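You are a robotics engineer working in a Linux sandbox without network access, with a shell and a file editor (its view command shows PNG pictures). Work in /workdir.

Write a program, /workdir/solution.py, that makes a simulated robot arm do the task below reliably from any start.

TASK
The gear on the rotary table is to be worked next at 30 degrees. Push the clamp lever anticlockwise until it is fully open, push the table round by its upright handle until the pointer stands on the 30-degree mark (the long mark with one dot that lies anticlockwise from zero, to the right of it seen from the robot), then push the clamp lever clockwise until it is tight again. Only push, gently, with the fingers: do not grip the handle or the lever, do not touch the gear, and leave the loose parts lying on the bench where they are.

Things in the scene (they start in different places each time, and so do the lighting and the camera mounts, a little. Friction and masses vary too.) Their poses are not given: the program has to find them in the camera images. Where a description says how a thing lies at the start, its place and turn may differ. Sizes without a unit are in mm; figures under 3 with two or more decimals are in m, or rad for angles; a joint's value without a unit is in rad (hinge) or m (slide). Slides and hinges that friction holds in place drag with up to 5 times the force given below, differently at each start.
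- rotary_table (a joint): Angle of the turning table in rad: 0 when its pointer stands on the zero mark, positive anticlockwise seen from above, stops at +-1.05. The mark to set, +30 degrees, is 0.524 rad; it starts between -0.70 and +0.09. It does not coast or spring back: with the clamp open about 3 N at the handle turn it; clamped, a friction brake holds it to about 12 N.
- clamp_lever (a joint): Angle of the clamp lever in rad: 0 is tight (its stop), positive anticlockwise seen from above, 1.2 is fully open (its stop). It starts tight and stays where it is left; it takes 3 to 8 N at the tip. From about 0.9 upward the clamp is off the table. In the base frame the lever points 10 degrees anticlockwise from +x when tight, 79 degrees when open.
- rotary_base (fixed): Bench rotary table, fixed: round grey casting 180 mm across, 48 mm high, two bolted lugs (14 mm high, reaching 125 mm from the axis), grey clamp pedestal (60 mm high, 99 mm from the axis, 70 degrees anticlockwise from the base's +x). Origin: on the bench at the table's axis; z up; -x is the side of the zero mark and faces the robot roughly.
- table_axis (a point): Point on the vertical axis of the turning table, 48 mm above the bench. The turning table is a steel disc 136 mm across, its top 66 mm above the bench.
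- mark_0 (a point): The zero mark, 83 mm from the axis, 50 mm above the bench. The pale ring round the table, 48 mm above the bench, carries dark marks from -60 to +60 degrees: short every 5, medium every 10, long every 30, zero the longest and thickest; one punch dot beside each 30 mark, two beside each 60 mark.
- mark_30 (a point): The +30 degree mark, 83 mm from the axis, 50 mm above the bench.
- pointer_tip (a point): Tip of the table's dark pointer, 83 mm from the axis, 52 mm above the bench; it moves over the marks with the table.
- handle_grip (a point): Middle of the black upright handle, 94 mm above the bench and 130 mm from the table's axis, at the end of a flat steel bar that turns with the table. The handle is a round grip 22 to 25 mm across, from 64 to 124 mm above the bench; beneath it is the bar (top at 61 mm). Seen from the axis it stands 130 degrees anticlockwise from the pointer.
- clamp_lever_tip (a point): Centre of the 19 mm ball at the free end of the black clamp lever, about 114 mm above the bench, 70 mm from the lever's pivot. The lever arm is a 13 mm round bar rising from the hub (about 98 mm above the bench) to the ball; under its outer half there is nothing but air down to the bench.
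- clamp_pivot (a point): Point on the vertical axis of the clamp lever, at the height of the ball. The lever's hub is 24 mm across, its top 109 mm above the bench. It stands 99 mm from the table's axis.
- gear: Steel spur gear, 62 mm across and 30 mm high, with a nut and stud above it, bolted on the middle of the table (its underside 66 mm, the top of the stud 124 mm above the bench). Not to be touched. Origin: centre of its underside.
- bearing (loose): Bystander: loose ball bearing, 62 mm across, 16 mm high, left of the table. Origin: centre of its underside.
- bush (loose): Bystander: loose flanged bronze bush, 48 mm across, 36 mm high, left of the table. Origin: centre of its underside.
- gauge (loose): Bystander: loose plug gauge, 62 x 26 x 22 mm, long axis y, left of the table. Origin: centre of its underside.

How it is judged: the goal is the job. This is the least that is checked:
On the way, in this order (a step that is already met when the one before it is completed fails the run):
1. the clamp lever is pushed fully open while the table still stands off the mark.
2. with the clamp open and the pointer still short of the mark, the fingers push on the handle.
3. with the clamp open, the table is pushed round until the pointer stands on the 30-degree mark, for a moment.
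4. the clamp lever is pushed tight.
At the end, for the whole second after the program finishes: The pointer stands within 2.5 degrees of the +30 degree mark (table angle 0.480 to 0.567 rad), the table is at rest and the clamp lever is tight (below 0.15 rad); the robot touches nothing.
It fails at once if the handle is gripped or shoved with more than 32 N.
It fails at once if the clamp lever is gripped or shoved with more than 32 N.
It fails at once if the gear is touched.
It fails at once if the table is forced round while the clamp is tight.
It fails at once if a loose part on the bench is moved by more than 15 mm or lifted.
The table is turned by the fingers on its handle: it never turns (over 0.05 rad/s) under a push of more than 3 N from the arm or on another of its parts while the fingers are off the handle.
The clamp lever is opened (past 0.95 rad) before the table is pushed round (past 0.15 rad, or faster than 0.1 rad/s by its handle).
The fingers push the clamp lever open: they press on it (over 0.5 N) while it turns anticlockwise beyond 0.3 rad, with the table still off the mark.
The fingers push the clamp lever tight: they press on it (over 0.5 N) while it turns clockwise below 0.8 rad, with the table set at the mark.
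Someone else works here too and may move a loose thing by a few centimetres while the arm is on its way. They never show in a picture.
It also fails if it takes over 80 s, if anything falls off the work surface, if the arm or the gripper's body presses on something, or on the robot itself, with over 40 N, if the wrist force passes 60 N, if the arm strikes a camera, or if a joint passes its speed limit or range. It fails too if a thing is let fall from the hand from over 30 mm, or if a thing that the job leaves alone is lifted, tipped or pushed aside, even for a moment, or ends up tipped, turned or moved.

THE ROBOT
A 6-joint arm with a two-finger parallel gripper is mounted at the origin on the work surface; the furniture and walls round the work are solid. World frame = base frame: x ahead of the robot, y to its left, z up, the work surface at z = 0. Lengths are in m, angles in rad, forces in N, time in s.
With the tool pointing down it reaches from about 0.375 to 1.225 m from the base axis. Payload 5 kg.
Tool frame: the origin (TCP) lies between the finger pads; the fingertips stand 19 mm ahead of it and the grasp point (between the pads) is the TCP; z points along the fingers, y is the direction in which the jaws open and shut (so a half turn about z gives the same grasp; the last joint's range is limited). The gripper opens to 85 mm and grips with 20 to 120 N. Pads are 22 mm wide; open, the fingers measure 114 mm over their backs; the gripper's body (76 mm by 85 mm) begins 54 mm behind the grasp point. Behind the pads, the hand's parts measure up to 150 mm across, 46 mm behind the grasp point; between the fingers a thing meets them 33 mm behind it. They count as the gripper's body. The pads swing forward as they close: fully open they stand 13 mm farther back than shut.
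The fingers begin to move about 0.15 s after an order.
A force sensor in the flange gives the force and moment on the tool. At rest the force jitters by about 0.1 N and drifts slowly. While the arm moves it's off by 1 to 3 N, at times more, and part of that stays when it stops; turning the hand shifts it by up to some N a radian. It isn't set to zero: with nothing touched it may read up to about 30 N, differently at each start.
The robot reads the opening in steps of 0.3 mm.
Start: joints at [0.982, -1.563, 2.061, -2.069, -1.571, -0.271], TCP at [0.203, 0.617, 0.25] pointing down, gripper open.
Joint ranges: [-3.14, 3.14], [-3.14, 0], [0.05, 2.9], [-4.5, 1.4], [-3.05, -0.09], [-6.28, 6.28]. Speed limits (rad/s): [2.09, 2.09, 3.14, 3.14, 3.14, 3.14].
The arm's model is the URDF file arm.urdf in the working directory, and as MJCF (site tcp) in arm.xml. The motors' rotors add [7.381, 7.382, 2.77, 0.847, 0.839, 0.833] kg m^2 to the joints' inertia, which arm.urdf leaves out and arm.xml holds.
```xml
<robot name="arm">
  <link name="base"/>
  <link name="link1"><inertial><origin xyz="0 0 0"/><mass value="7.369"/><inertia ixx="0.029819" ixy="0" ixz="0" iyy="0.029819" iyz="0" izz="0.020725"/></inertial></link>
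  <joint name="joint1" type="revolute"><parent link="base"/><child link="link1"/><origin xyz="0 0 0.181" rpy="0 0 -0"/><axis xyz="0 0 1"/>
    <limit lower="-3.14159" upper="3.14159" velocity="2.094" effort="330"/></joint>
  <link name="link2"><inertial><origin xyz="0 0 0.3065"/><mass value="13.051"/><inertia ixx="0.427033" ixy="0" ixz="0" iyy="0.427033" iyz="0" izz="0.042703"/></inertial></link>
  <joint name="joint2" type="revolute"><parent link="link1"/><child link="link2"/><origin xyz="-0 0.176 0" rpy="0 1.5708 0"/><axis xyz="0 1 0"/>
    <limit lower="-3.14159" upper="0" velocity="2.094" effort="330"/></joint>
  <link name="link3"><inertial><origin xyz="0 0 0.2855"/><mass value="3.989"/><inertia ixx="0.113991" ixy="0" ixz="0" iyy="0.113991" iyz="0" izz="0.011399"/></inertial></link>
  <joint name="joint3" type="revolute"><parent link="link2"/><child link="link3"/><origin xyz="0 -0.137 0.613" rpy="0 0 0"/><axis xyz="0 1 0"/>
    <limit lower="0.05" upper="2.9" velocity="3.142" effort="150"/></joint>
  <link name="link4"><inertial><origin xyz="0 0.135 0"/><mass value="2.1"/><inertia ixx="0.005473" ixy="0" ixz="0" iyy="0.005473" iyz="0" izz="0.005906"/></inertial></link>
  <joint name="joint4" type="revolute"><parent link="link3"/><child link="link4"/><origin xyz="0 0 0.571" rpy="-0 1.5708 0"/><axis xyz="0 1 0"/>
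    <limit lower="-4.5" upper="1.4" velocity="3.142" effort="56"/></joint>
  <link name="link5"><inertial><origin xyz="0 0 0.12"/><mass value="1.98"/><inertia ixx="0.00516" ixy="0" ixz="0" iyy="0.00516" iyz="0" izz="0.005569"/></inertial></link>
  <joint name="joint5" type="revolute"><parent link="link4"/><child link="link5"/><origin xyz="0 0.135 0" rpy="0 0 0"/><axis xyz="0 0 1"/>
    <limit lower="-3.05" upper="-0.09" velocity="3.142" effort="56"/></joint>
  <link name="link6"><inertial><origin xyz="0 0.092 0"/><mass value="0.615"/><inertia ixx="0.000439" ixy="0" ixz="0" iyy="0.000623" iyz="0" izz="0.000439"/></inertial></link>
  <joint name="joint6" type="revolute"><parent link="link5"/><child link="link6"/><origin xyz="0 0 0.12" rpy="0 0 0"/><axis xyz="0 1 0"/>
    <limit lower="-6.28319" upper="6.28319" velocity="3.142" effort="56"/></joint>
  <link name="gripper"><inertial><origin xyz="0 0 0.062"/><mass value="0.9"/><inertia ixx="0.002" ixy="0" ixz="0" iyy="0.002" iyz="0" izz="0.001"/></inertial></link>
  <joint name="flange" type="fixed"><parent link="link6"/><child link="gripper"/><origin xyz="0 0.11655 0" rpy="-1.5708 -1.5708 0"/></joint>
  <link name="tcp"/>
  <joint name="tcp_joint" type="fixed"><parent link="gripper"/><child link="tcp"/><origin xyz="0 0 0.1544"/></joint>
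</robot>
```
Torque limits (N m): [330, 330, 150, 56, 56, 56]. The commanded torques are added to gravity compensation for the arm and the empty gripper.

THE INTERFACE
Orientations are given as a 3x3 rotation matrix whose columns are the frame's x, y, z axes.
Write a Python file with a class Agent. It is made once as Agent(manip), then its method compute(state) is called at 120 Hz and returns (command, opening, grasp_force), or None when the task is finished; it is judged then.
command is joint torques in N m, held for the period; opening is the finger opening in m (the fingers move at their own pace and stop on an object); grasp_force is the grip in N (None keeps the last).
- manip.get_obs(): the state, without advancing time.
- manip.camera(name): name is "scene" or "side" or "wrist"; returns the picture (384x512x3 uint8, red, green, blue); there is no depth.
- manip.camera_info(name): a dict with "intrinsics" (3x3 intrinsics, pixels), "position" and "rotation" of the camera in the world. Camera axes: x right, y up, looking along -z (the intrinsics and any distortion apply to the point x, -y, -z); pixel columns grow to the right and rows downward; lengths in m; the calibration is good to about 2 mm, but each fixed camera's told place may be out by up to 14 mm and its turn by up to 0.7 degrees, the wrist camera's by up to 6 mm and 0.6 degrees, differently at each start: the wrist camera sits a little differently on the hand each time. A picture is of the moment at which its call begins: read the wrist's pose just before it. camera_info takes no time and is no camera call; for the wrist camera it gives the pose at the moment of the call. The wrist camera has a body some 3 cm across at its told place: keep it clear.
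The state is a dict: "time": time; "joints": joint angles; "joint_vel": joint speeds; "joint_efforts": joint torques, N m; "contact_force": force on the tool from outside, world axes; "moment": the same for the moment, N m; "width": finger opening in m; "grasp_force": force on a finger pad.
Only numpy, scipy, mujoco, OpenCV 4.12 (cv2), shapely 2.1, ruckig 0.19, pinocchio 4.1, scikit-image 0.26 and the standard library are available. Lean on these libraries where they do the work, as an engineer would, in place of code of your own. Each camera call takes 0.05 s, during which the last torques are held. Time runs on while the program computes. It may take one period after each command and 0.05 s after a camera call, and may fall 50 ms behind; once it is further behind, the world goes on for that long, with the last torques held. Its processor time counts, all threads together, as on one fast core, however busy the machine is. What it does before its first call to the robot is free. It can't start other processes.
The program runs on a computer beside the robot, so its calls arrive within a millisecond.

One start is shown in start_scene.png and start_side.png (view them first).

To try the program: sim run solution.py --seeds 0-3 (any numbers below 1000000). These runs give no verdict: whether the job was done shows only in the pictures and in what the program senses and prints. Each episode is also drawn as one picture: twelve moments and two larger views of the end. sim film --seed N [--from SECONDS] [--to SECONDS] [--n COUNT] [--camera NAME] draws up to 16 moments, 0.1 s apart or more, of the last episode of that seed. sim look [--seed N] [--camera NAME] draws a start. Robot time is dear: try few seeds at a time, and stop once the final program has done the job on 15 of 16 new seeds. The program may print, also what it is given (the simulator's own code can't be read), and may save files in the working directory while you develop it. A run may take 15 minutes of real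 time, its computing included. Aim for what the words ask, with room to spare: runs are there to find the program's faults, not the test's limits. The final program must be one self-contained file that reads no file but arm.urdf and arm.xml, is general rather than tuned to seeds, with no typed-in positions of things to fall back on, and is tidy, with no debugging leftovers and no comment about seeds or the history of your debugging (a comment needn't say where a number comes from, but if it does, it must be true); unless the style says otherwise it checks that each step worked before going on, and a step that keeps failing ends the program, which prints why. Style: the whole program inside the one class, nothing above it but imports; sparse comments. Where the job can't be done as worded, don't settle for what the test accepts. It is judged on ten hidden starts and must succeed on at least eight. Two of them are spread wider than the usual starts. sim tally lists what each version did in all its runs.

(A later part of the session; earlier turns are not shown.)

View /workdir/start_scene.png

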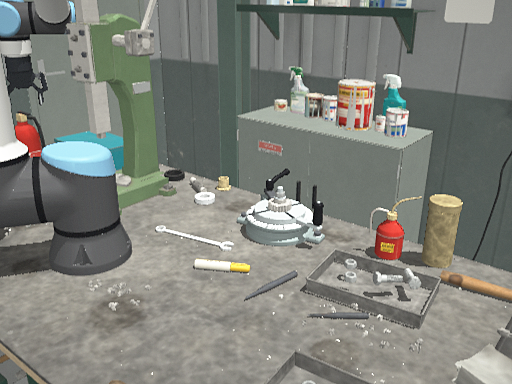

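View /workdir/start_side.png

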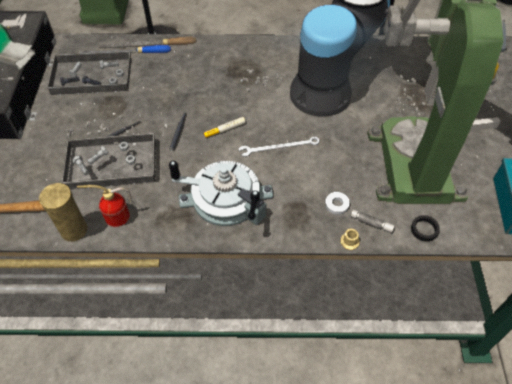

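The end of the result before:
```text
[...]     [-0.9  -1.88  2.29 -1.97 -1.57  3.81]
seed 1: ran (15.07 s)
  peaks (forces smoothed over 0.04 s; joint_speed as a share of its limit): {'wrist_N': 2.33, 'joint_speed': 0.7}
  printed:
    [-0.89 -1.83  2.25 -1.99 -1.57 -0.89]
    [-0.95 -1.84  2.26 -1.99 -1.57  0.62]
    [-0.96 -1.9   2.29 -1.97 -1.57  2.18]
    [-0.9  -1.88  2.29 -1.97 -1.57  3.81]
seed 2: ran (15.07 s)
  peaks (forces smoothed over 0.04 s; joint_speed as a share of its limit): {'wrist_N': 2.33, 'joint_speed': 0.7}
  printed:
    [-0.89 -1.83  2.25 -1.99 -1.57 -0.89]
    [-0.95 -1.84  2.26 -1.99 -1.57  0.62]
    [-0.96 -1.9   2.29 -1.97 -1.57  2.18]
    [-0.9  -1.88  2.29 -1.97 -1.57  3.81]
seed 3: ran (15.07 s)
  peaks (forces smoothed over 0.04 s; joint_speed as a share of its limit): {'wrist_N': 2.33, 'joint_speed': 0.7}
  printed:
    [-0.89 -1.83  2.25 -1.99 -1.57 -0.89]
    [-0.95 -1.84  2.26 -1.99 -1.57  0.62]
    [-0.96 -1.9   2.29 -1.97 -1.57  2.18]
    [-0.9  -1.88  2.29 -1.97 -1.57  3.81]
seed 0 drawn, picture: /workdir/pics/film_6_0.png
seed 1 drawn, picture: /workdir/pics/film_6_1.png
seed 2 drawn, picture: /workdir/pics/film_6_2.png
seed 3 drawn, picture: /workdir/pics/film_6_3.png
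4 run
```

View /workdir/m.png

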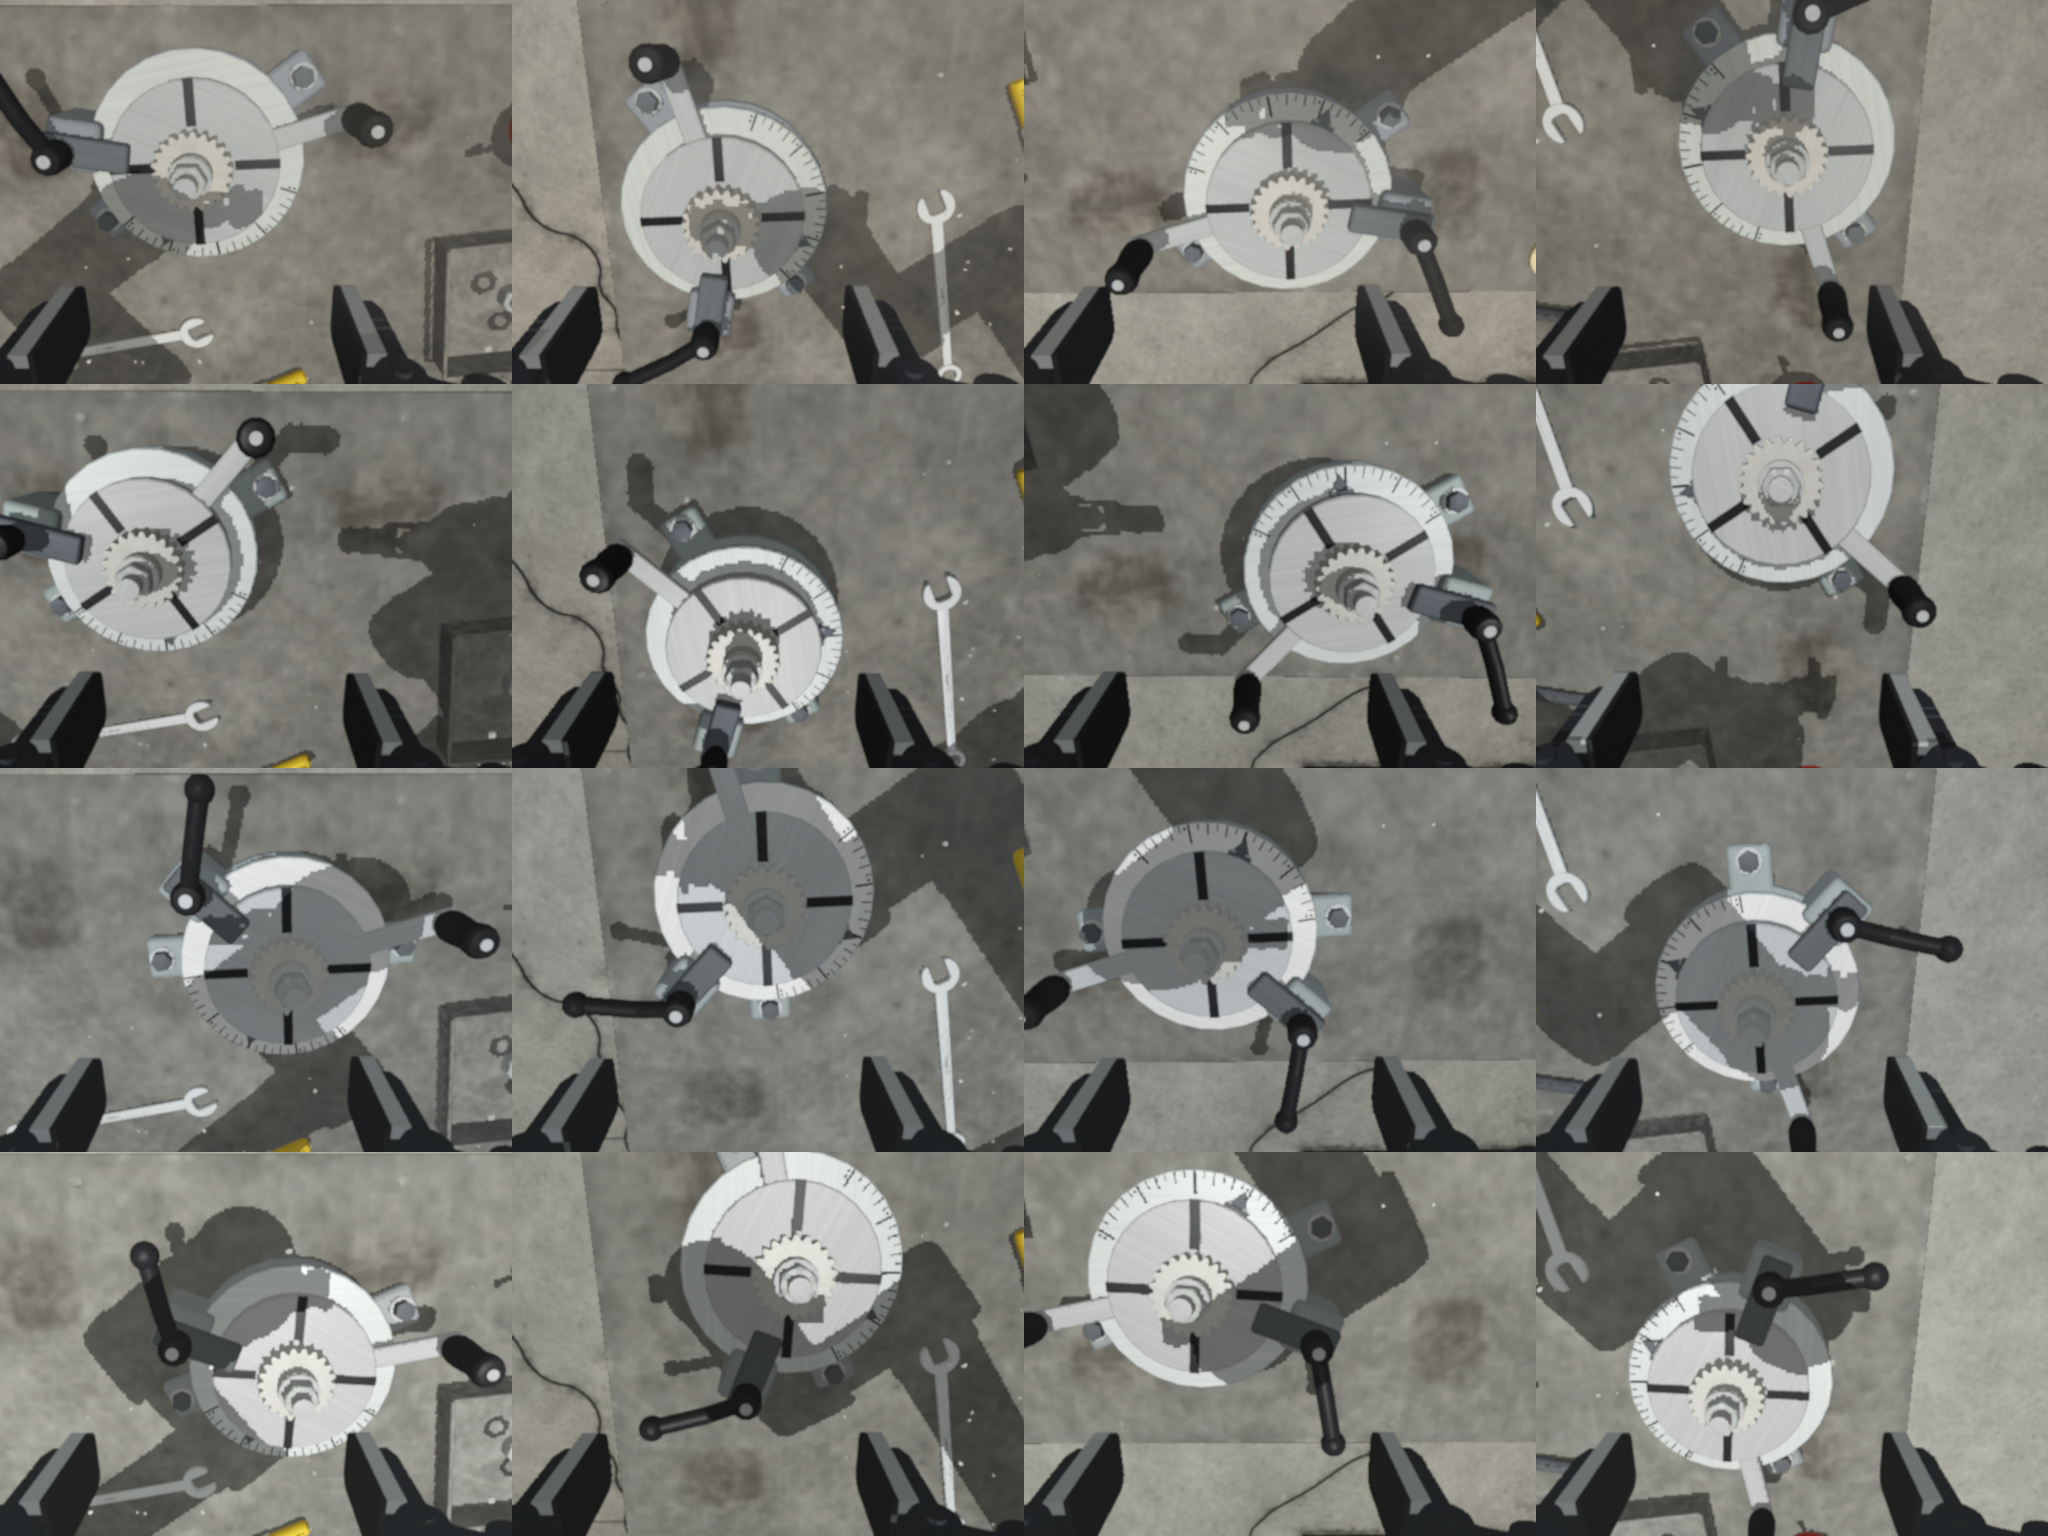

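```bash
cd /workdir; cat > v.py <<'E'
import pickle,glob,cv2,numpy as np
def proj(i,P):
    c=(P-i['position'])@i['rotation'];K=i['intrinsics']
    return np.stack([K[0,2]+K[0,0]*c[...,0]/-c[...,2],K[1,2]+K[1,1]*c[...,1]/c[...,2]],-1)
def rect(i,im,c,z,h=.2,res=.0005):
    g=np.arange(-h,h,res);X,Y=np.meshgrid(c[0]+g,c[1]-g)
    uv=proj(i,np.stack([X,Y,X*0+z],-1)).astype(np.float32)
    return cv2.remap(im,uv,None,cv2.INTER_CUBIC)
D=[pickle.load(open(f,'rb'))[1] for f in sorted(glob.glob('d/t2*'))]
if __name__=="__main__":
    C=[(.42,-.23),(.425,-.2),(.41,-.31),(.39,-.30)]
    cv2.imwrite('m.png',np.vstack([np.hstack([rect(s[k][2],s[k][3],c,.048,.15,.00045) for k in (0,2,5)]) for s,c in list(zip(D,C))[:3]])[:,:,::-1])
    cv2.imwrite('m2.png',cv2.resize(np.vstack([np.hstack([D[0][5][3][70:350,70:470],D[1][5][3][70:350,110:510]]),np.hstack([D[2][5][3][30:310,0:400],D[3][5][3][0:280,0:400]])])[:,:,::-1],None,fx=2.5,fy=2.5,interpolation=cv2.INTER_CUBIC))
E
python3 v.py
```

View /workdir/m.png

View /workdir/m2.png

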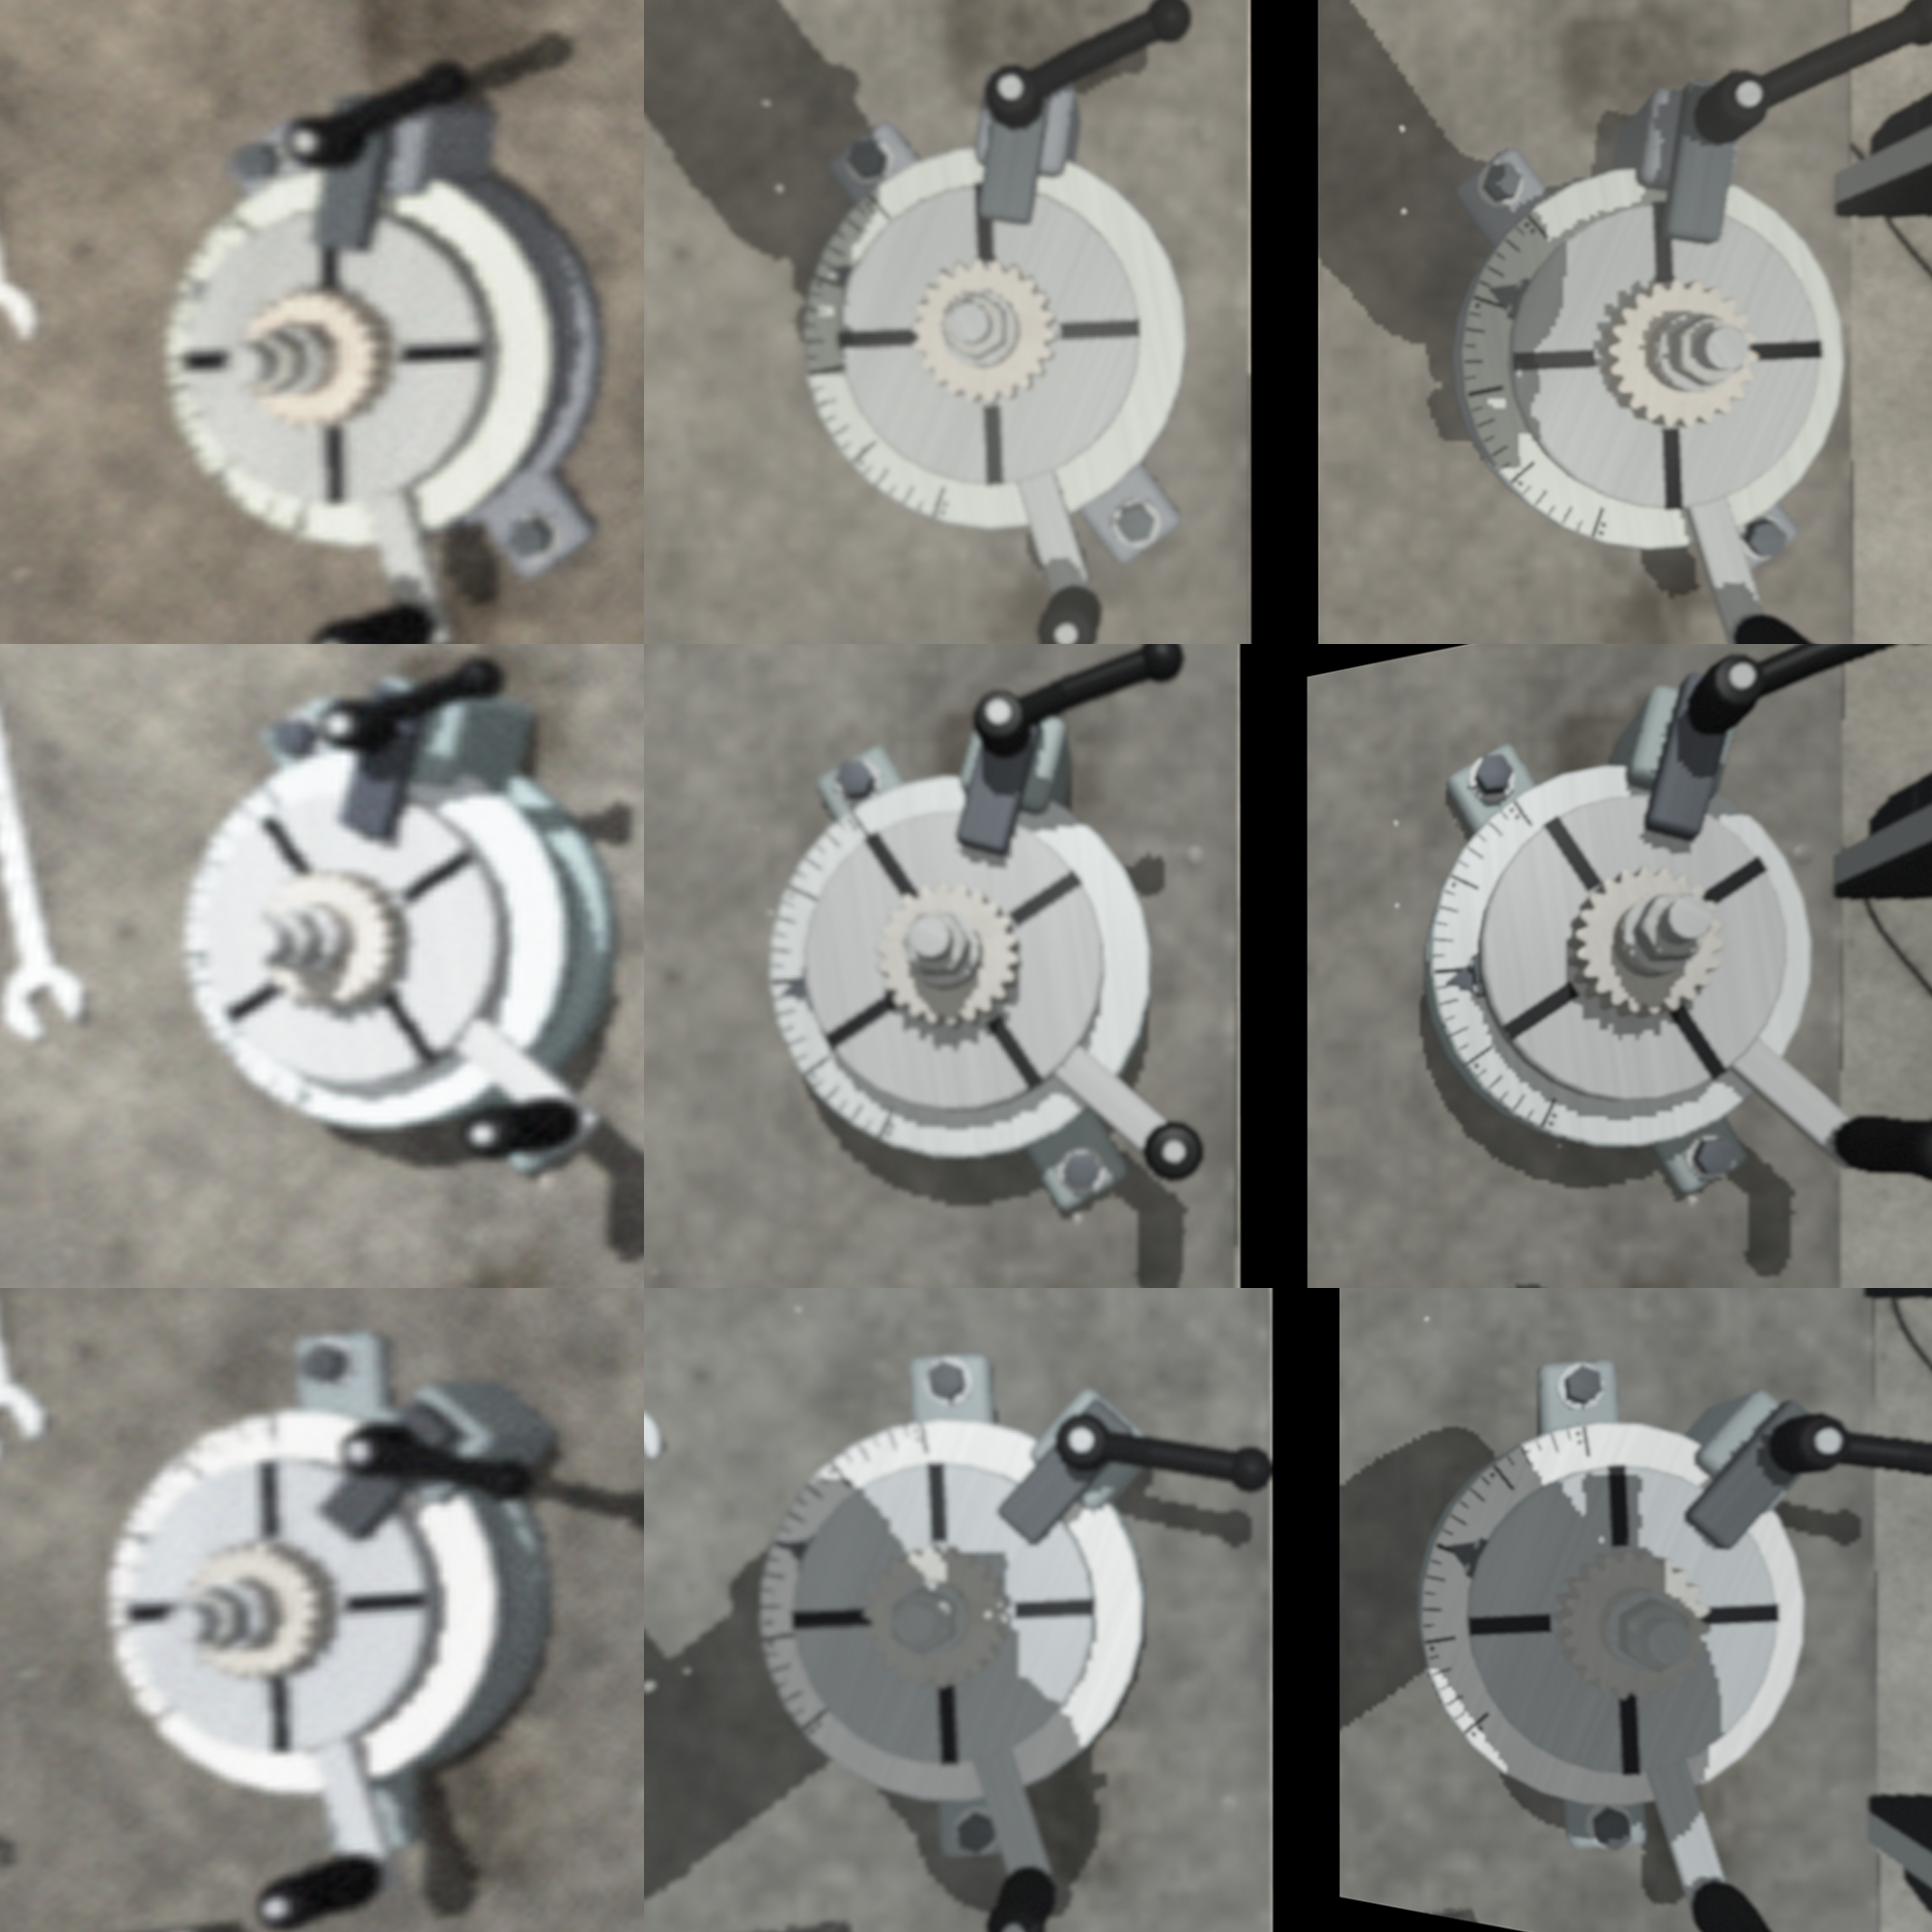

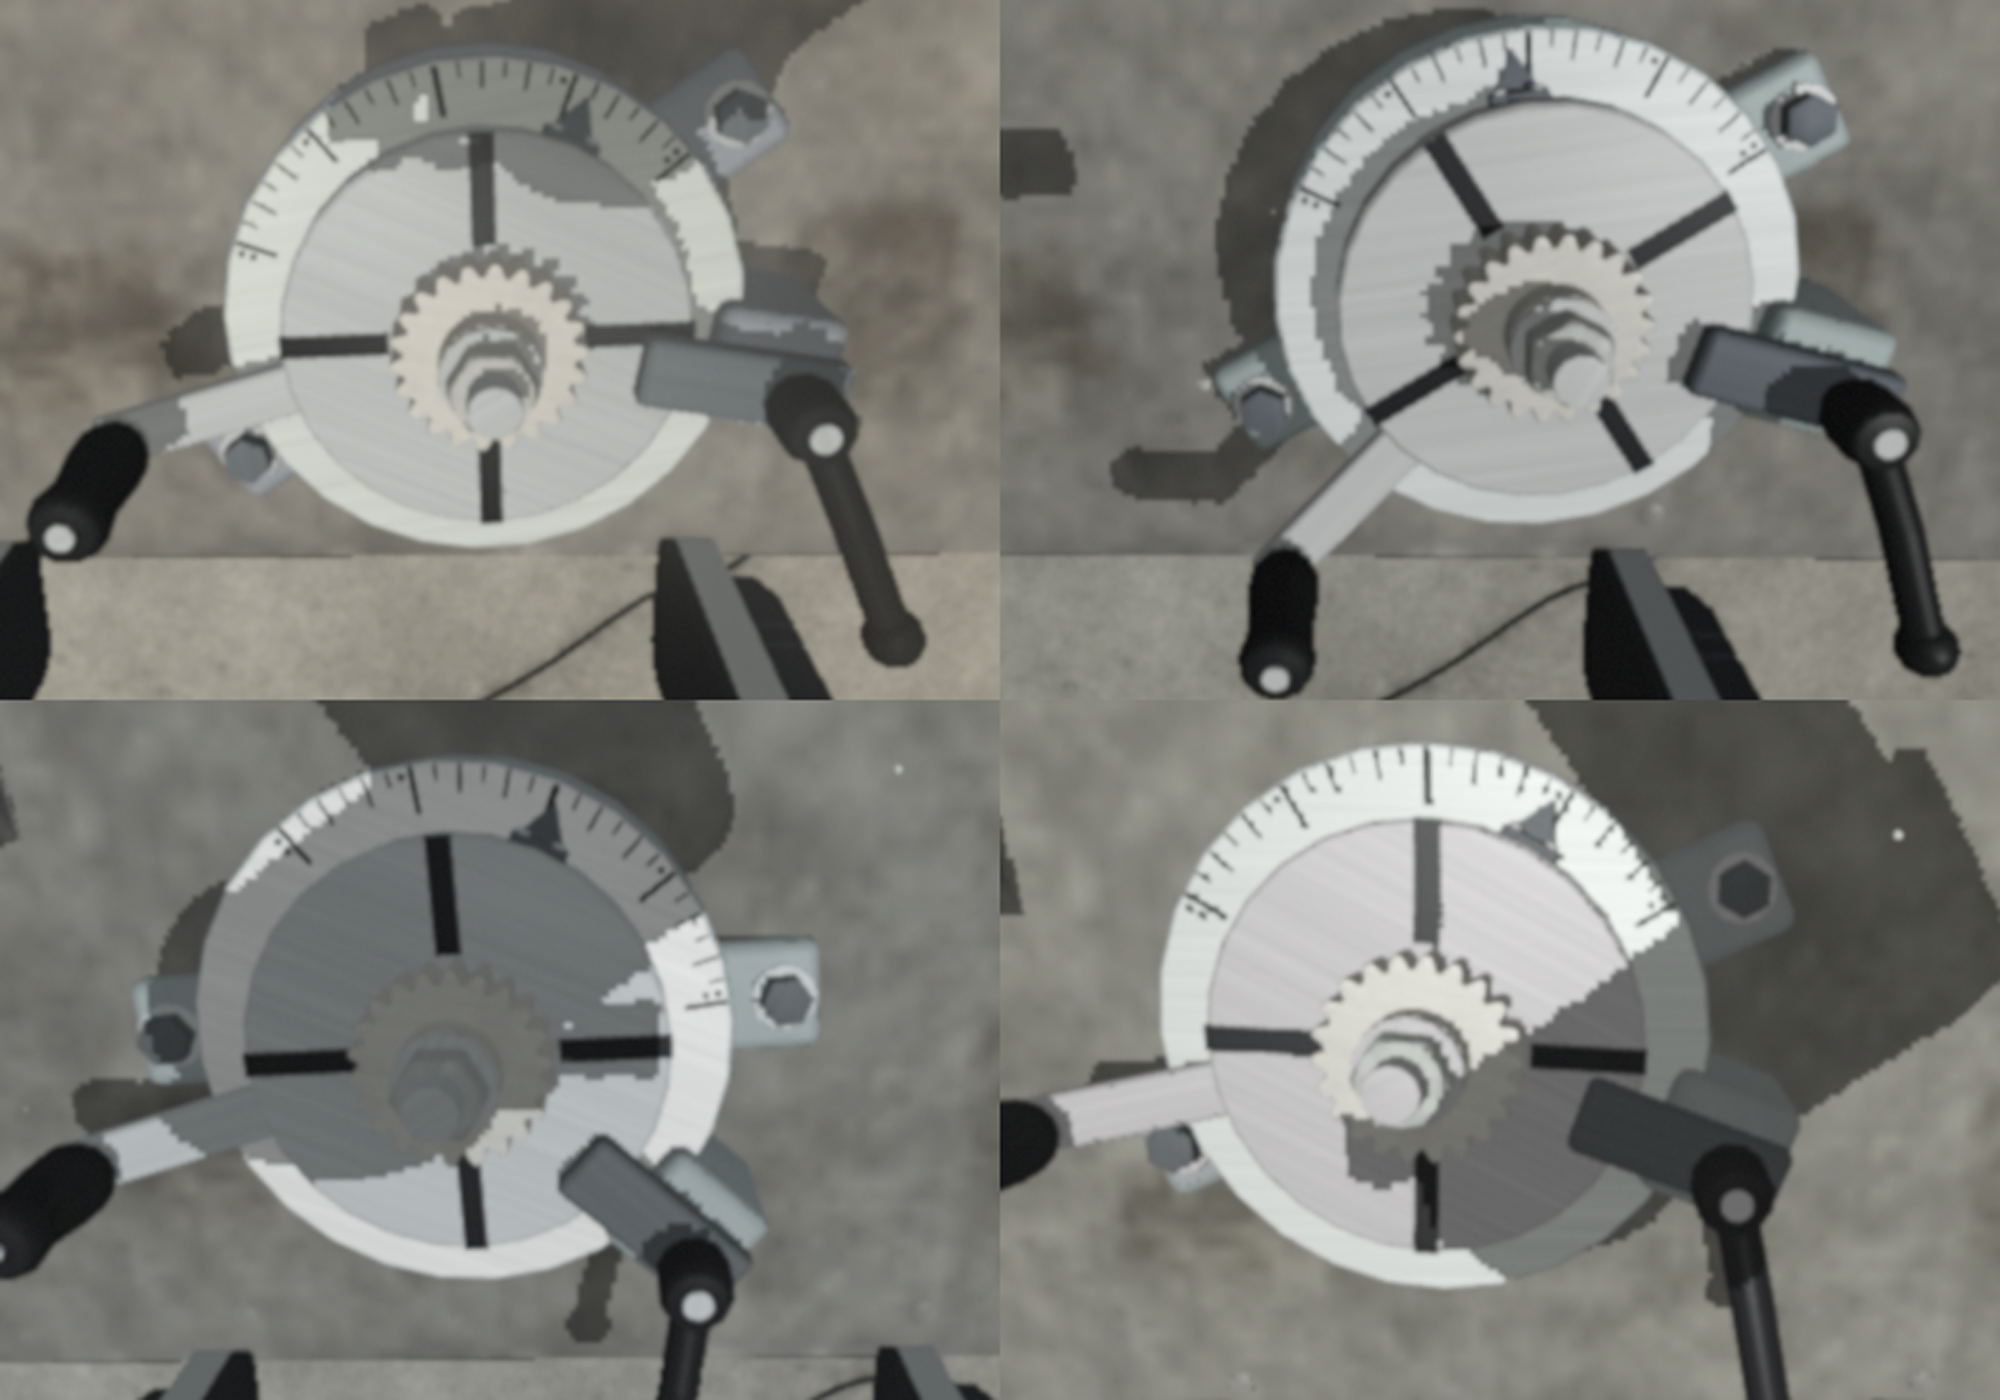

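```bash
cd /workdir; cat > solution.py <<'E'
import cv2
import mujoco
import numpy as np
import ruckig
from scipy.interpolate import CubicSpline
from scipy.ndimage import gaussian_filter1d, map_coordinates
from scipy.optimize import least_squares
from scipy.spatial.transform import Rotation


class Agent:
    """Opens the clamp, pushes the rotary table to +30 degrees and clamps it again."""

    class Failure(Exception):
        pass

    DT = 1 / 120
    BANDWIDTH = 25.0
    OPEN_JAWS = 0.085

    # The rotary table; bearings are anticlockwise from its base's +x.
    RING_Z, RING_R, DISC_Z = 0.048, 0.090, 0.066
    HUB_Z, HUB_R, HUB_BEARING = 0.109, 0.099, np.radians(70)
    HANDLE_Z, HANDLE_R, HANDLE_BEARING = 0.124, 0.130, np.radians(-50)
    BALL_Z, LEVER_R, LEVER_BEARING, LEVER_OPEN = 0.114, 0.070, np.radians(10), 1.2
    TARGET, TOLERANCE = np.radians(30), np.radians(1.0)

    # Heights of the TCP, and its distance from the centre of what a finger's back touches.
    SURVEY_Z, VIEW_Z, HOVER_Z, PUSH_Z = 0.42, 0.32, 0.18, 0.118
    BALL_GAP, HANDLE_GAP, CLEARANCE = 0.020, 0.023, 0.014
    MAX_PUSH, STOP_RISE, MAX_BUMP = 24.0, 5.0, 8.0
    TRIES = 3

    def __init__(self, manip):
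        self.manip = manip
        self.model = mujoco.MjModel.from_xml_path("arm.xml")
        self.model.opt.gravity[:] = 0
        self.data = mujoco.MjData(self.model)
        self.mount = np.zeros(6)
        self.opening = self.OPEN_JAWS
        self.state = manip.get_obs()
        self.q = np.array(self.state["joints"])
        self.v, self.a, self.integral = np.zeros((3, 6))
        self.force = np.array(self.state["contact_force"])
        self.job = self.run()

    def compute(self, state):
        self.state = state
        self.force += 0.4 * (state["contact_force"] - self.force)
        try:
            next(self.job)
        except StopIteration:
            return None
        w, error = self.BANDWIDTH, self.q - state["joints"]
        self.integral = np.clip(self.integral + 5 * error * self.DT, -0.01, 0.01)
        self.data.qpos[:], self.data.qvel[:] = state["joints"], state["joint_vel"]
        self.data.qacc[:] = self.a + w * w * (error + self.integral) + 1.6 * w * (self.v - state["joint_vel"])
        mujoco.mj_inverse(self.model, self.data)
        return self.data.qfrc_inverse.copy(), self.opening, 20.0

    # ---- the job ----

    def run(self):
        try:
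            yield from self.survey()
            yield from self.set_lever(self.LEVER_OPEN, "open")
            yield from self.set_table()
            yield from self.set_lever(0.0, "tight")
            if abs(self.angle - self.TARGET) > 2 * self.TOLERANCE:
                raise self.Failure("the table left the mark while it was being clamped")
            print(f"done: clamped at {np.degrees(self.angle):.1f} degrees")
        except self.Failure as why:
            print(f"stopped: {why}")

    def survey(self):
        self.centre = yield from self.attempt("side", self.find_table)
        self.yaw = np.arctan2(self.centre[1], self.centre[0])
        yield from self.swing_over(np.r_[self.centre + 0.04 * self.unit(self.yaw), self.SURVEY_Z, self.yaw])
        sightings = []
        for turn in (None, 0.0, -np.pi):
            if turn is not None:
                yield from self.move(self.viewpoint(turn))
            sightings.append((yield from self.attempt("wrist", self.find_landmarks)))
            misfit = self.calibrate(sightings)
        if misfit > 2.0:
            raise self.Failure(f"the views of the table disagree by {misfit:.1f} pixels")
        yield from self.inspect()

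    def set_lever(self, goal, name):
        side = 1 if goal > 0 else -1
        for _ in range(self.TRIES):
            pivot = self.centre + self.HUB_R * self.unit(self.hub_bearing)
            zero = self.yaw + self.LEVER_BEARING
            arc = lambda angle: self.beside(pivot, self.LEVER_R, zero + angle, side * self.BALL_GAP)
            reached = yield from self.push(arc, self.LEVER_R, self.lever, goal, side, to_stop=True)
            yield from self.inspect()
            if reached and abs(self.lever - goal) < 0.08:
                return
        raise self.Failure(f"the clamp lever would not go {name}: it stands at {self.lever:.2f} rad")

    def set_table(self):
        lead = {1: 0.0, -1: 0.0}
        for _ in range(self.TRIES):
            side = 1 if self.angle < self.TARGET else -1
            zero = self.yaw + self.HANDLE_BEARING
            arc = lambda angle: self.beside(self.centre, self.HANDLE_R, zero + angle, side * self.HANDLE_GAP)
            reached = yield from self.push(arc, self.HANDLE_R, self.angle, self.TARGET + lead[side], side)
            yield from self.inspect()
            if abs(self.angle - self.TARGET) < self.TOLERANCE:
                return
            if reached:
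                lead[side] += np.clip(self.TARGET - self.angle, -0.06, 0.06)
        raise self.Failure(f"the table would not go to the mark: it stands at {np.degrees(self.angle):.1f} degrees")

    def push(self, arc, radius, start, goal, side, to_stop=False):
        """Pushes along arc(angle) with the back of one finger; tells whether the push was completed."""
        self.opening = 0.0
        room = side * self.CLEARANCE / radius
        at = start - room
        yield from self.move(self.raised(arc(at)))
        yield from self.wait(0.2)
        if self.state["width"] > 0.003:
            raise self.Failure("the fingers did not shut")
        rest = self.force.copy()
        load = lambda: np.linalg.norm(self.force - rest)
        reached = yield from self.move(arc(at), 0.07, lambda: load() > self.MAX_BUMP)
        if reached:
            yield from self.wait(0.2)
            rest = self.force.copy()
            loads = []

            def overloaded():
                loads.append(load())
                return loads[-1] > self.MAX_PUSH

            near = goal - side * 0.006 / radius
            if side * (near - at) > 0:
                at, reached = yield from self.sweep(arc, at, near, 0.035 / radius, overloaded)
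            if reached and to_stop:
                limit = min(np.median(loads[-60:] or [0.0]) + self.STOP_RISE, self.MAX_PUSH)
                at, free = yield from self.sweep(arc, at, goal + side * 0.008 / radius, 0.006 / radius,
                                                 lambda: load() > limit)
                reached = not free
            elif reached:
                at, reached = yield from self.sweep(arc, at, goal, 0.008 / radius, overloaded)
            yield from self.wait(0.15)
            yield from self.sweep(arc, at, at - 0.7 * room, 0.04 / radius)
        yield from self.move(self.raised(self.pose))
        return reached

    def inspect(self):
        self.opening = self.OPEN_JAWS
        yield from self.move(self.viewpoint(-np.pi))
        self.yaw, self.angle, self.lever = yield from self.attempt("wrist", self.read_table)

    def attempt(self, camera, read):
        for _ in range(self.TRIES):
            yield from self.wait(0.25)
            try:
                return read(self.snapshot(camera))
            except self.Failure as why:
                failure = why
                if camera == "wrist":
                    yield from self.move(self.pose + [0, 0, 0.015, 0.25])
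        raise failure

    # ---- motion; a pose is x, y, z and the heading of the downward hand's x axis ----

    def viewpoint(self, turn):
        heading = self.yaw + turn
        return np.r_[self.centre + (0.015 * np.cos(turn) + 0.01) * self.unit(heading), self.VIEW_Z, heading]

    def beside(self, pivot, radius, bearing, gap):
        place = pivot + radius * self.unit(bearing) - gap * self.unit(bearing + np.pi / 2)
        return np.r_[place, self.PUSH_Z, bearing - np.pi]

    def raised(self, pose):
        return np.r_[pose[:2], self.HOVER_Z, pose[3]]

    def solve(self, pose, q):
        c, s = self.unit(pose[3])
        wanted = np.array([[c, s, 0], [s, -c, 0], [0, 0, -1]])
        q, jacobian = q.copy(), np.zeros((6, 6))
        for _ in range(50):
            self.data.qpos[:] = q
            mujoco.mj_kinematics(self.model, self.data)
            turn = cv2.Rodrigues(wanted @ self.data.site_xmat[0].reshape(3, 3).T)[0].ravel()
            error = np.r_[pose[:3] - self.data.site_xpos[0], turn]
            if np.abs(error).max() < 1e-5:
                if np.all((q > self.model.jnt_range[:, 0] + 0.03) & (q < self.model.jnt_range[:, 1] - 0.03)):
                    return q
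                break
            mujoco.mj_comPos(self.model, self.data)
            mujoco.mj_jacSite(self.model, self.data, jacobian[:3], jacobian[3:], 0)
            step = np.linalg.solve(jacobian, error)
            q += step * min(1.0, 0.3 / np.abs(step).max())
        raise self.Failure(f"the hand cannot reach {pose[:3].round(3)}")

    def swing_over(self, pose):
        """Swings with the upper arm upright and the hand a metre high, over the press and its lever."""
        upright = lambda base, wrist: np.array([base, -np.pi / 2, 0.6, -0.6, -np.pi / 2, wrist])
        base = np.arctan2(pose[1], pose[0]) - 0.35
        end = self.solve(pose, upright(base, base - pose[3]))
        for q in (upright(self.q[0] + 0.07, self.q[5]), upright(min(end[0], -0.9), end[5]), end):
            yield from self.follow(CubicSpline([0, 1], [self.q, q]), 1.3 / np.abs(q - self.q).max())
        self.pose = pose

    def move(self, pose, speed=0.3, guard=None):
        start, change = self.pose, pose - self.pose
        seconds = max(np.linalg.norm(change[:3]) / speed, abs(change[3]) / 2.0, 0.1)
        _, reached = yield from self.sweep(lambda u: start + u * change, 0.0, 1.0, 1 / seconds, guard)
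        return reached

    def sweep(self, path, start, end, speed, guard=None):
        knots, joints = np.linspace(0, 1, 9), [self.q]
        for u in knots[1:]:
            joints.append(self.solve(path(start + u * (end - start)), joints[-1]))
        u = yield from self.follow(CubicSpline(knots, joints), speed / max(abs(end - start), 1e-4), guard)
        at = start + u * (end - start)
        self.pose = path(at)
        return at, u == 1.0

    def follow(self, spline, rate, guard=None):
        """Runs spline from 0 to 1 unless guard() stops it; returns how far it came."""
        limits, timing = ruckig.InputParameter(1), ruckig.Trajectory(1)
        limits.target_position = [1.0]
        limits.max_velocity, limits.max_acceleration, limits.max_jerk = [rate], [3 * rate], [20 * rate]
        ruckig.Ruckig(1).calculate(limits, timing)
        yield
        began = self.state["time"]
        while (t := self.state["time"] - began) < timing.duration:
            (u,), (du,), (ddu,) = timing.at_time(t)
            self.q, self.v, self.a = spline(u), spline(u, 1) * du, spline(u, 2) * du * du + spline(u, 1) * ddu
            if guard and guard():
                break
            yield
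        else:
            u = 1.0
        self.q, self.v, self.a = spline(u), np.zeros(6), np.zeros(6)
        return u

    def wait(self, seconds):
        until = self.state["time"] + seconds
        while self.state["time"] < until:
            yield

    # ---- vision; pictures are log brightness, so that contrast is the same in light and shade ----

    @staticmethod
    def unit(angle):
        return np.stack([np.cos(angle), np.sin(angle)], axis=-1)

    def snapshot(self, camera):
        info = self.manip.camera_info(camera)
        grey = cv2.cvtColor(self.manip.camera(camera), cv2.COLOR_RGB2GRAY)
        return dict(info, picture=np.log(grey.astype(np.float32) + 10))

    def project(self, view, xy, z, mount=None):
        mount = self.mount if mount is None else mount
        points = np.concatenate([xy, np.broadcast_to(z, xy.shape[:-1])[..., None]], axis=-1)
        local = (points - view["position"]) @ view["rotation"] - mount[:3]
        local = local @ Rotation.from_rotvec(mount[3:]).as_matrix() * [1, -1, -1]
        pixels = local @ view["intrinsics"].T
        return pixels[..., :2] / pixels[..., 2:]

    def sample(self, view, xy, z):
        pixels = np.moveaxis(self.project(view, xy, z), -1, 0)
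        return map_coordinates(view["picture"], pixels[::-1], order=1, mode="nearest")

    @staticmethod
    def grid(half, step):
        ticks = np.arange(-round(half / step), round(half / step) + 1) * step
        return np.stack(np.meshgrid(ticks, ticks), axis=-1)

    def ridge(self, view, centre, bearings, radii, z, flank):
        """How much darker than both its flanks each radial line is, by bearing and radius."""
        line = centre + self.unit(bearings)[:, None] * radii[:, None]
        across = flank * self.unit(bearings + np.pi / 2)[:, None]
        left, middle, right = (self.sample(view, line + k * across, z) for k in (-1, 0, 1))
        return np.minimum(left, right) - middle

    def find_table(self, view):
        """Finds the big pale disc in a fixed camera's picture."""
        step, height = 0.006, (self.RING_Z + self.DISC_Z) / 2
        axis = view["rotation"][:, 2]
        places = (view["position"] - axis * view["position"][2] / axis[2])[:2] + self.grid(0.6, step)
        disc = np.linalg.norm(self.grid(0.12, step), axis=-1) < self.RING_R
        match = cv2.matchTemplate(np.exp(self.sample(view, places, height)), disc.astype(np.float32),
                                  cv2.TM_CCOEFF_NORMED)
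        margin = len(disc) // 2
        places = places[margin:-margin, margin:-margin]
        match[np.linalg.norm(places, axis=-1) < 0.3] = 0
        if match.max() < 0.4:
            raise self.Failure("the rotary table is not in the side camera's picture")
        return places.reshape(-1, 2)[match.argmax()]

    def find_axis(self, view):
        """Finds the crossing of the table's four dark slots, and their bearing."""
        step = 0.002
        places, patch = self.centre + self.grid(0.13, step), self.grid(0.066, step)
        dark = cv2.morphologyEx(self.sample(view, places, self.DISC_Z), cv2.MORPH_BLACKHAT, np.ones((5, 5)))
        dark, margin, found = np.minimum(dark, 0.7), len(patch) // 2, []
        for bearing in np.radians(np.arange(0, 90, 5)):
            across, along = np.sort(np.abs(patch @ self.unit(bearing + np.array([0, np.pi / 2])).T)).transpose(2, 0, 1)
            cross = ((across < 0.003) & (along > 0.036)).astype(np.float32)
            match = cv2.matchTemplate(dark, (cross - cross.mean()) / cross.sum(), cv2.TM_CCORR)
            found.append((match.max(), bearing, match.argmax()))
        _, bearing, index = max(found)
        centre = places[margin:-margin, margin:-margin].reshape(-1, 2)[index]

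        arm, radius = (m.ravel() for m in np.meshgrid(np.arange(4) * np.pi / 2, np.linspace(0.04, 0.063, 8)))
        offsets = np.arange(-40, 41) * 0.0002
        for _ in range(2):
            normal = self.unit(bearing + arm + np.pi / 2)
            line = centre + radius[:, None] * self.unit(bearing + arm)
            profile = self.sample(view, line[:, None] + offsets[:, None] * normal[:, None], self.DISC_Z)
            slope = gaussian_filter1d(np.exp(profile), 3, order=1)
            falls, rises = offsets[slope.argmin(axis=1)], offsets[slope.argmax(axis=1)]
            seen = np.abs(rises - falls - 0.006) < 0.0015
            if np.count_nonzero(seen.reshape(-1, 4).sum(axis=0) >= 3) < 3:
                raise self.Failure("the slots of the table cannot be made out")
            rows, shifts = np.c_[normal, radius][seen], (rises + falls)[seen] / 2
            fit = least_squares(lambda x: rows @ x - shifts, np.zeros(3), lambda x: rows,
                                loss="soft_l1", f_scale=0.0002).x
            centre, bearing = centre + fit[:2], bearing + fit[2]
        return centre

    def find_cap(self, view, centre, radius, z, name):
        """Finds the bright cap on the black hub or handle, which stands at radius from the axis."""
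        bearings = np.arange(-np.pi, np.pi, 0.0015 / radius)
        places = (centre + self.unit(bearings)[:, None] * (radius + np.arange(-4, 5)[:, None] * 0.0015)).reshape(-1, 2)
        rim = 0.0075 * self.unit(np.arange(8) * np.pi / 4)
        contrast = self.sample(view, places, z) - self.sample(view, places[:, None] + rim, z).max(axis=1)
        if contrast.max() < 0.5:
            raise self.Failure(f"the {name} cannot be seen")
        cap, patch = places[contrast.argmax()], self.grid(0.007, 0.0004).reshape(-1, 2)
        patch = patch[np.linalg.norm(patch, axis=1) < 0.007]
        for _ in range(3):
            light = np.exp(self.sample(view, cap + patch, z))
            cap = cap + patch[light > (light.min() + light.max()) / 2].mean(axis=0)
        return cap

    def find_landmarks(self, view):
        axis = self.find_axis(view)
        hub = self.find_cap(view, axis, self.HUB_R, self.HUB_Z, "clamp lever's hub")
        handle = self.find_cap(view, axis, self.HANDLE_R, self.HANDLE_Z, "handle")
        points = np.array([axis, hub, handle])
        return view, points, self.project(view, points, [self.DISC_Z, self.HUB_Z, self.HANDLE_Z])

    def calibrate(self, sightings):
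        """Fits the table's place and the wrist camera's mounting error to all views; returns the worst misfit."""
        radii, heights = np.array([[0], [self.HUB_R], [self.HANDLE_R]]), [self.DISC_Z, self.HUB_Z, self.HANDLE_Z]

        def residuals(x):
            points = x[:2] + radii * self.unit(np.r_[0, x[2:4]])
            misfits = [(self.project(view, points, heights, x[4:]) - pixels).ravel() for view, _, pixels in sightings]
            return np.concatenate(misfits + [x[4:7] / 0.012, x[7:] / 0.02])

        axis, *caps = sightings[-1][1]
        bearings = [np.arctan2(*(cap - axis)[::-1]) for cap in caps]
        fit = least_squares(residuals, np.r_[axis, bearings, self.mount], method="lm", xtol=1e-4)
        self.centre, self.hub_bearing, self.mount = fit.x[:2], fit.x[2], fit.x[4:]
        self.yaw = self.hub_bearing - self.HUB_BEARING
        return np.abs(fit.fun).max()

    def read_table(self, view):
        """Returns the base's turn (from the scale), the table's angle and the lever's angle."""
        _, (axis, hub, handle), _ = self.find_landmarks(view)

        turns = self.hub_bearing - self.HUB_BEARING + np.radians(np.arange(-2.4, 2.4, 0.1))
        marks = (turns[:, None] + np.pi + np.radians(np.arange(-60, 61, 5))).ravel()
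        darkness = self.ridge(view, axis, marks, np.linspace(0.082, 0.087, 4), self.RING_Z, 0.0018)
        darkness = gaussian_filter1d(darkness.clip(-0.3, 0.3).reshape(len(turns), -1).mean(axis=1), 2)
        if darkness.max() < 0.04:
            raise self.Failure("the scale cannot be read")
        yaw = turns[darkness.argmax()]
        angle = (np.arctan2(*(handle - axis)[::-1]) - yaw - self.HANDLE_BEARING + np.pi) % (2 * np.pi) - np.pi

        levers, radii = np.arange(-0.25, self.LEVER_OPEN + 0.25, 0.005), np.linspace(0.03, 0.07, 12)
        heights = np.interp(radii, [0, self.LEVER_R], [0.098, self.BALL_Z])
        darkness = self.ridge(view, hub, yaw + self.LEVER_BEARING + levers, radii, heights, 0.012).mean(axis=1)
        if darkness.max() < 0.25:
            raise self.Failure("the clamp lever cannot be seen")
        return yaw, angle, np.average(levers, weights=(darkness > darkness.max() / 2))
E
cat > off.py <<'E'
import time,sys
from v import *
from solution import Agent
np.set_printoptions(precision=4,suppress=True,linewidth=200)
class M:
    def get_obs(s): return dict(joints=np.zeros(6),contact_force=np.zeros(3))
def V(x): return dict(x[2],picture=np.log(cv2.cvtColor(x[3],cv2.COLOR_RGB2GRAY).astype(np.float32)+10))
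if __name__=="__main__":
  for s in D:
    a=Agent(M());t=time.time();a.centre=a.find_table(V(s[0]));print('coarse',a.centre,time.time()-t)
    S=[]
    for x in s[2:]:
        try:
            t=time.time();S.append(a.find_landmarks(V(x)));t1=time.time();m=a.calibrate(S);print(S[-1][1].ravel(),round(m,2),a.centre,a.mount,round(t1-t,3),round(time.time()-t1,3))
        except a.Failure as e: print(e)
    for x in s[2:]:
        try: t=time.time();r=a.read_table(V(x));print(np.degrees([r[0]-a.yaw,r[0],r[1]]),r[2],time.time()-t)
        except a.Failure as e: print(e)
E
python3 off.py
```

```text
coarse [ 0.441  -0.2462] 0.007071733474731445
[ 0.4331 -0.237   0.448  -0.1388  0.472  -0.3617] 0.13 [ 0.4336 -0.2376] [ 0.      0.0005 -0.0015  0.0005 -0.0007 -0.0002] 0.025 0.002
[ 0.434  -0.2381  0.4489 -0.1402  0.4728 -0.3622] 0.16 [ 0.4347 -0.2389] [ 0.      0.0004 -0.0012  0.0027 -0.0032 -0.0015] 0.024 0.002
[ 0.4398 -0.2402  0.4547 -0.1423  0.4784 -0.3643] 0.25 [ 0.4366 -0.2421] [ 0.003   0.0023 -0.0006  0.0026 -0.0036 -0.0006] 0.024 0.003
[ 0.4365 -0.2421  0.4515 -0.1442  0.4754 -0.3662] 0.25 [ 0.4366 -0.2421] [ 0.003   0.0023 -0.0006  0.0026 -0.0037 -0.0007] 0.025 0.003
[ 0.4365 -0.242   0.4514 -0.1442  0.4753 -0.3662] 0.26 [ 0.4365 -0.2421] [ 0.0031  0.0023 -0.0006  0.0025 -0.0035 -0.0006] 0.025 0.003
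[  0.      11.3635 -34.0438] 0.010000000000000231 0.027214527130126953
the clamp lever cannot be seen
[  0.      11.3635 -33.9964] 0.02500000000000024 0.02705860137939453
[  0.      11.3635 -33.971 ] 0.017500000000000238 0.026901721954345703
the clamp lever cannot be seen
coarse [0.6882 0.2474] 0.004839181900024414
the slots of the table cannot be made out
the slots of the table cannot be made out
the slots of the table cannot be made out
the slots of the table cannot be made out
the slots of the table cannot be made out
the slots of the table cannot be made out
the slots of the table cannot be made out
the slots of the table cannot be made out
the slots of the table cannot be made out
the slots of the table cannot be made out
coarse [ 0.406  -0.3072] 0.0034363269805908203
[ 0.4027 -0.3105  0.4684 -0.2362  0.4428 -0.4357] 0.26 [ 0.4034 -0.3117] [ 0.      0.0011 -0.0031  0.0002 -0.002  -0.0007] 0.024 0.002
[ 0.404  -0.3126  0.4691 -0.2389  0.4434 -0.4359] 0.35 [ 0.4038 -0.3145] [ 0.      0.0008 -0.0022  0.001  -0.0071 -0.0032] 0.024 0.002
the handle cannot be seen
the handle cannot be seen
the handle cannot be seen
[  0.     -21.3881  -0.9448] 0.02000000000000024 0.025800466537475586
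[  0.     -21.3881  -1.0334] 0.02000000000000024 0.026030302047729492
the handle cannot be seen
the handle cannot be seen
the handle cannot be seen
coarse [ 0.3984 -0.3183] 0.00451207160949707
[ 0.3832 -0.3178  0.4191 -0.2252  0.4097 -0.446 ] 0.18 [ 0.3841 -0.318 ] [ 0.      0.0007 -0.0021  0.0007 -0.0005 -0.0002] 0.024 0.001
[ 0.3843 -0.3187  0.4202 -0.2265  0.4108 -0.4464] 0.23 [ 0.3853 -0.3201] [ 0.      0.0009 -0.0026  0.0029 -0.0046 -0.0023] 0.024 0.002
the handle cannot be seen
the handle cannot be seen
the handle cannot be seen
[  0.1     -1.145  -27.3112] 0.02500000000000024 0.02645397186279297
[  0.1    -1.145 -27.31 ] 0.02500000000000024 0.03040170669555664
the handle cannot be seen
the handle cannot be seen
the handle cannot be seen
```

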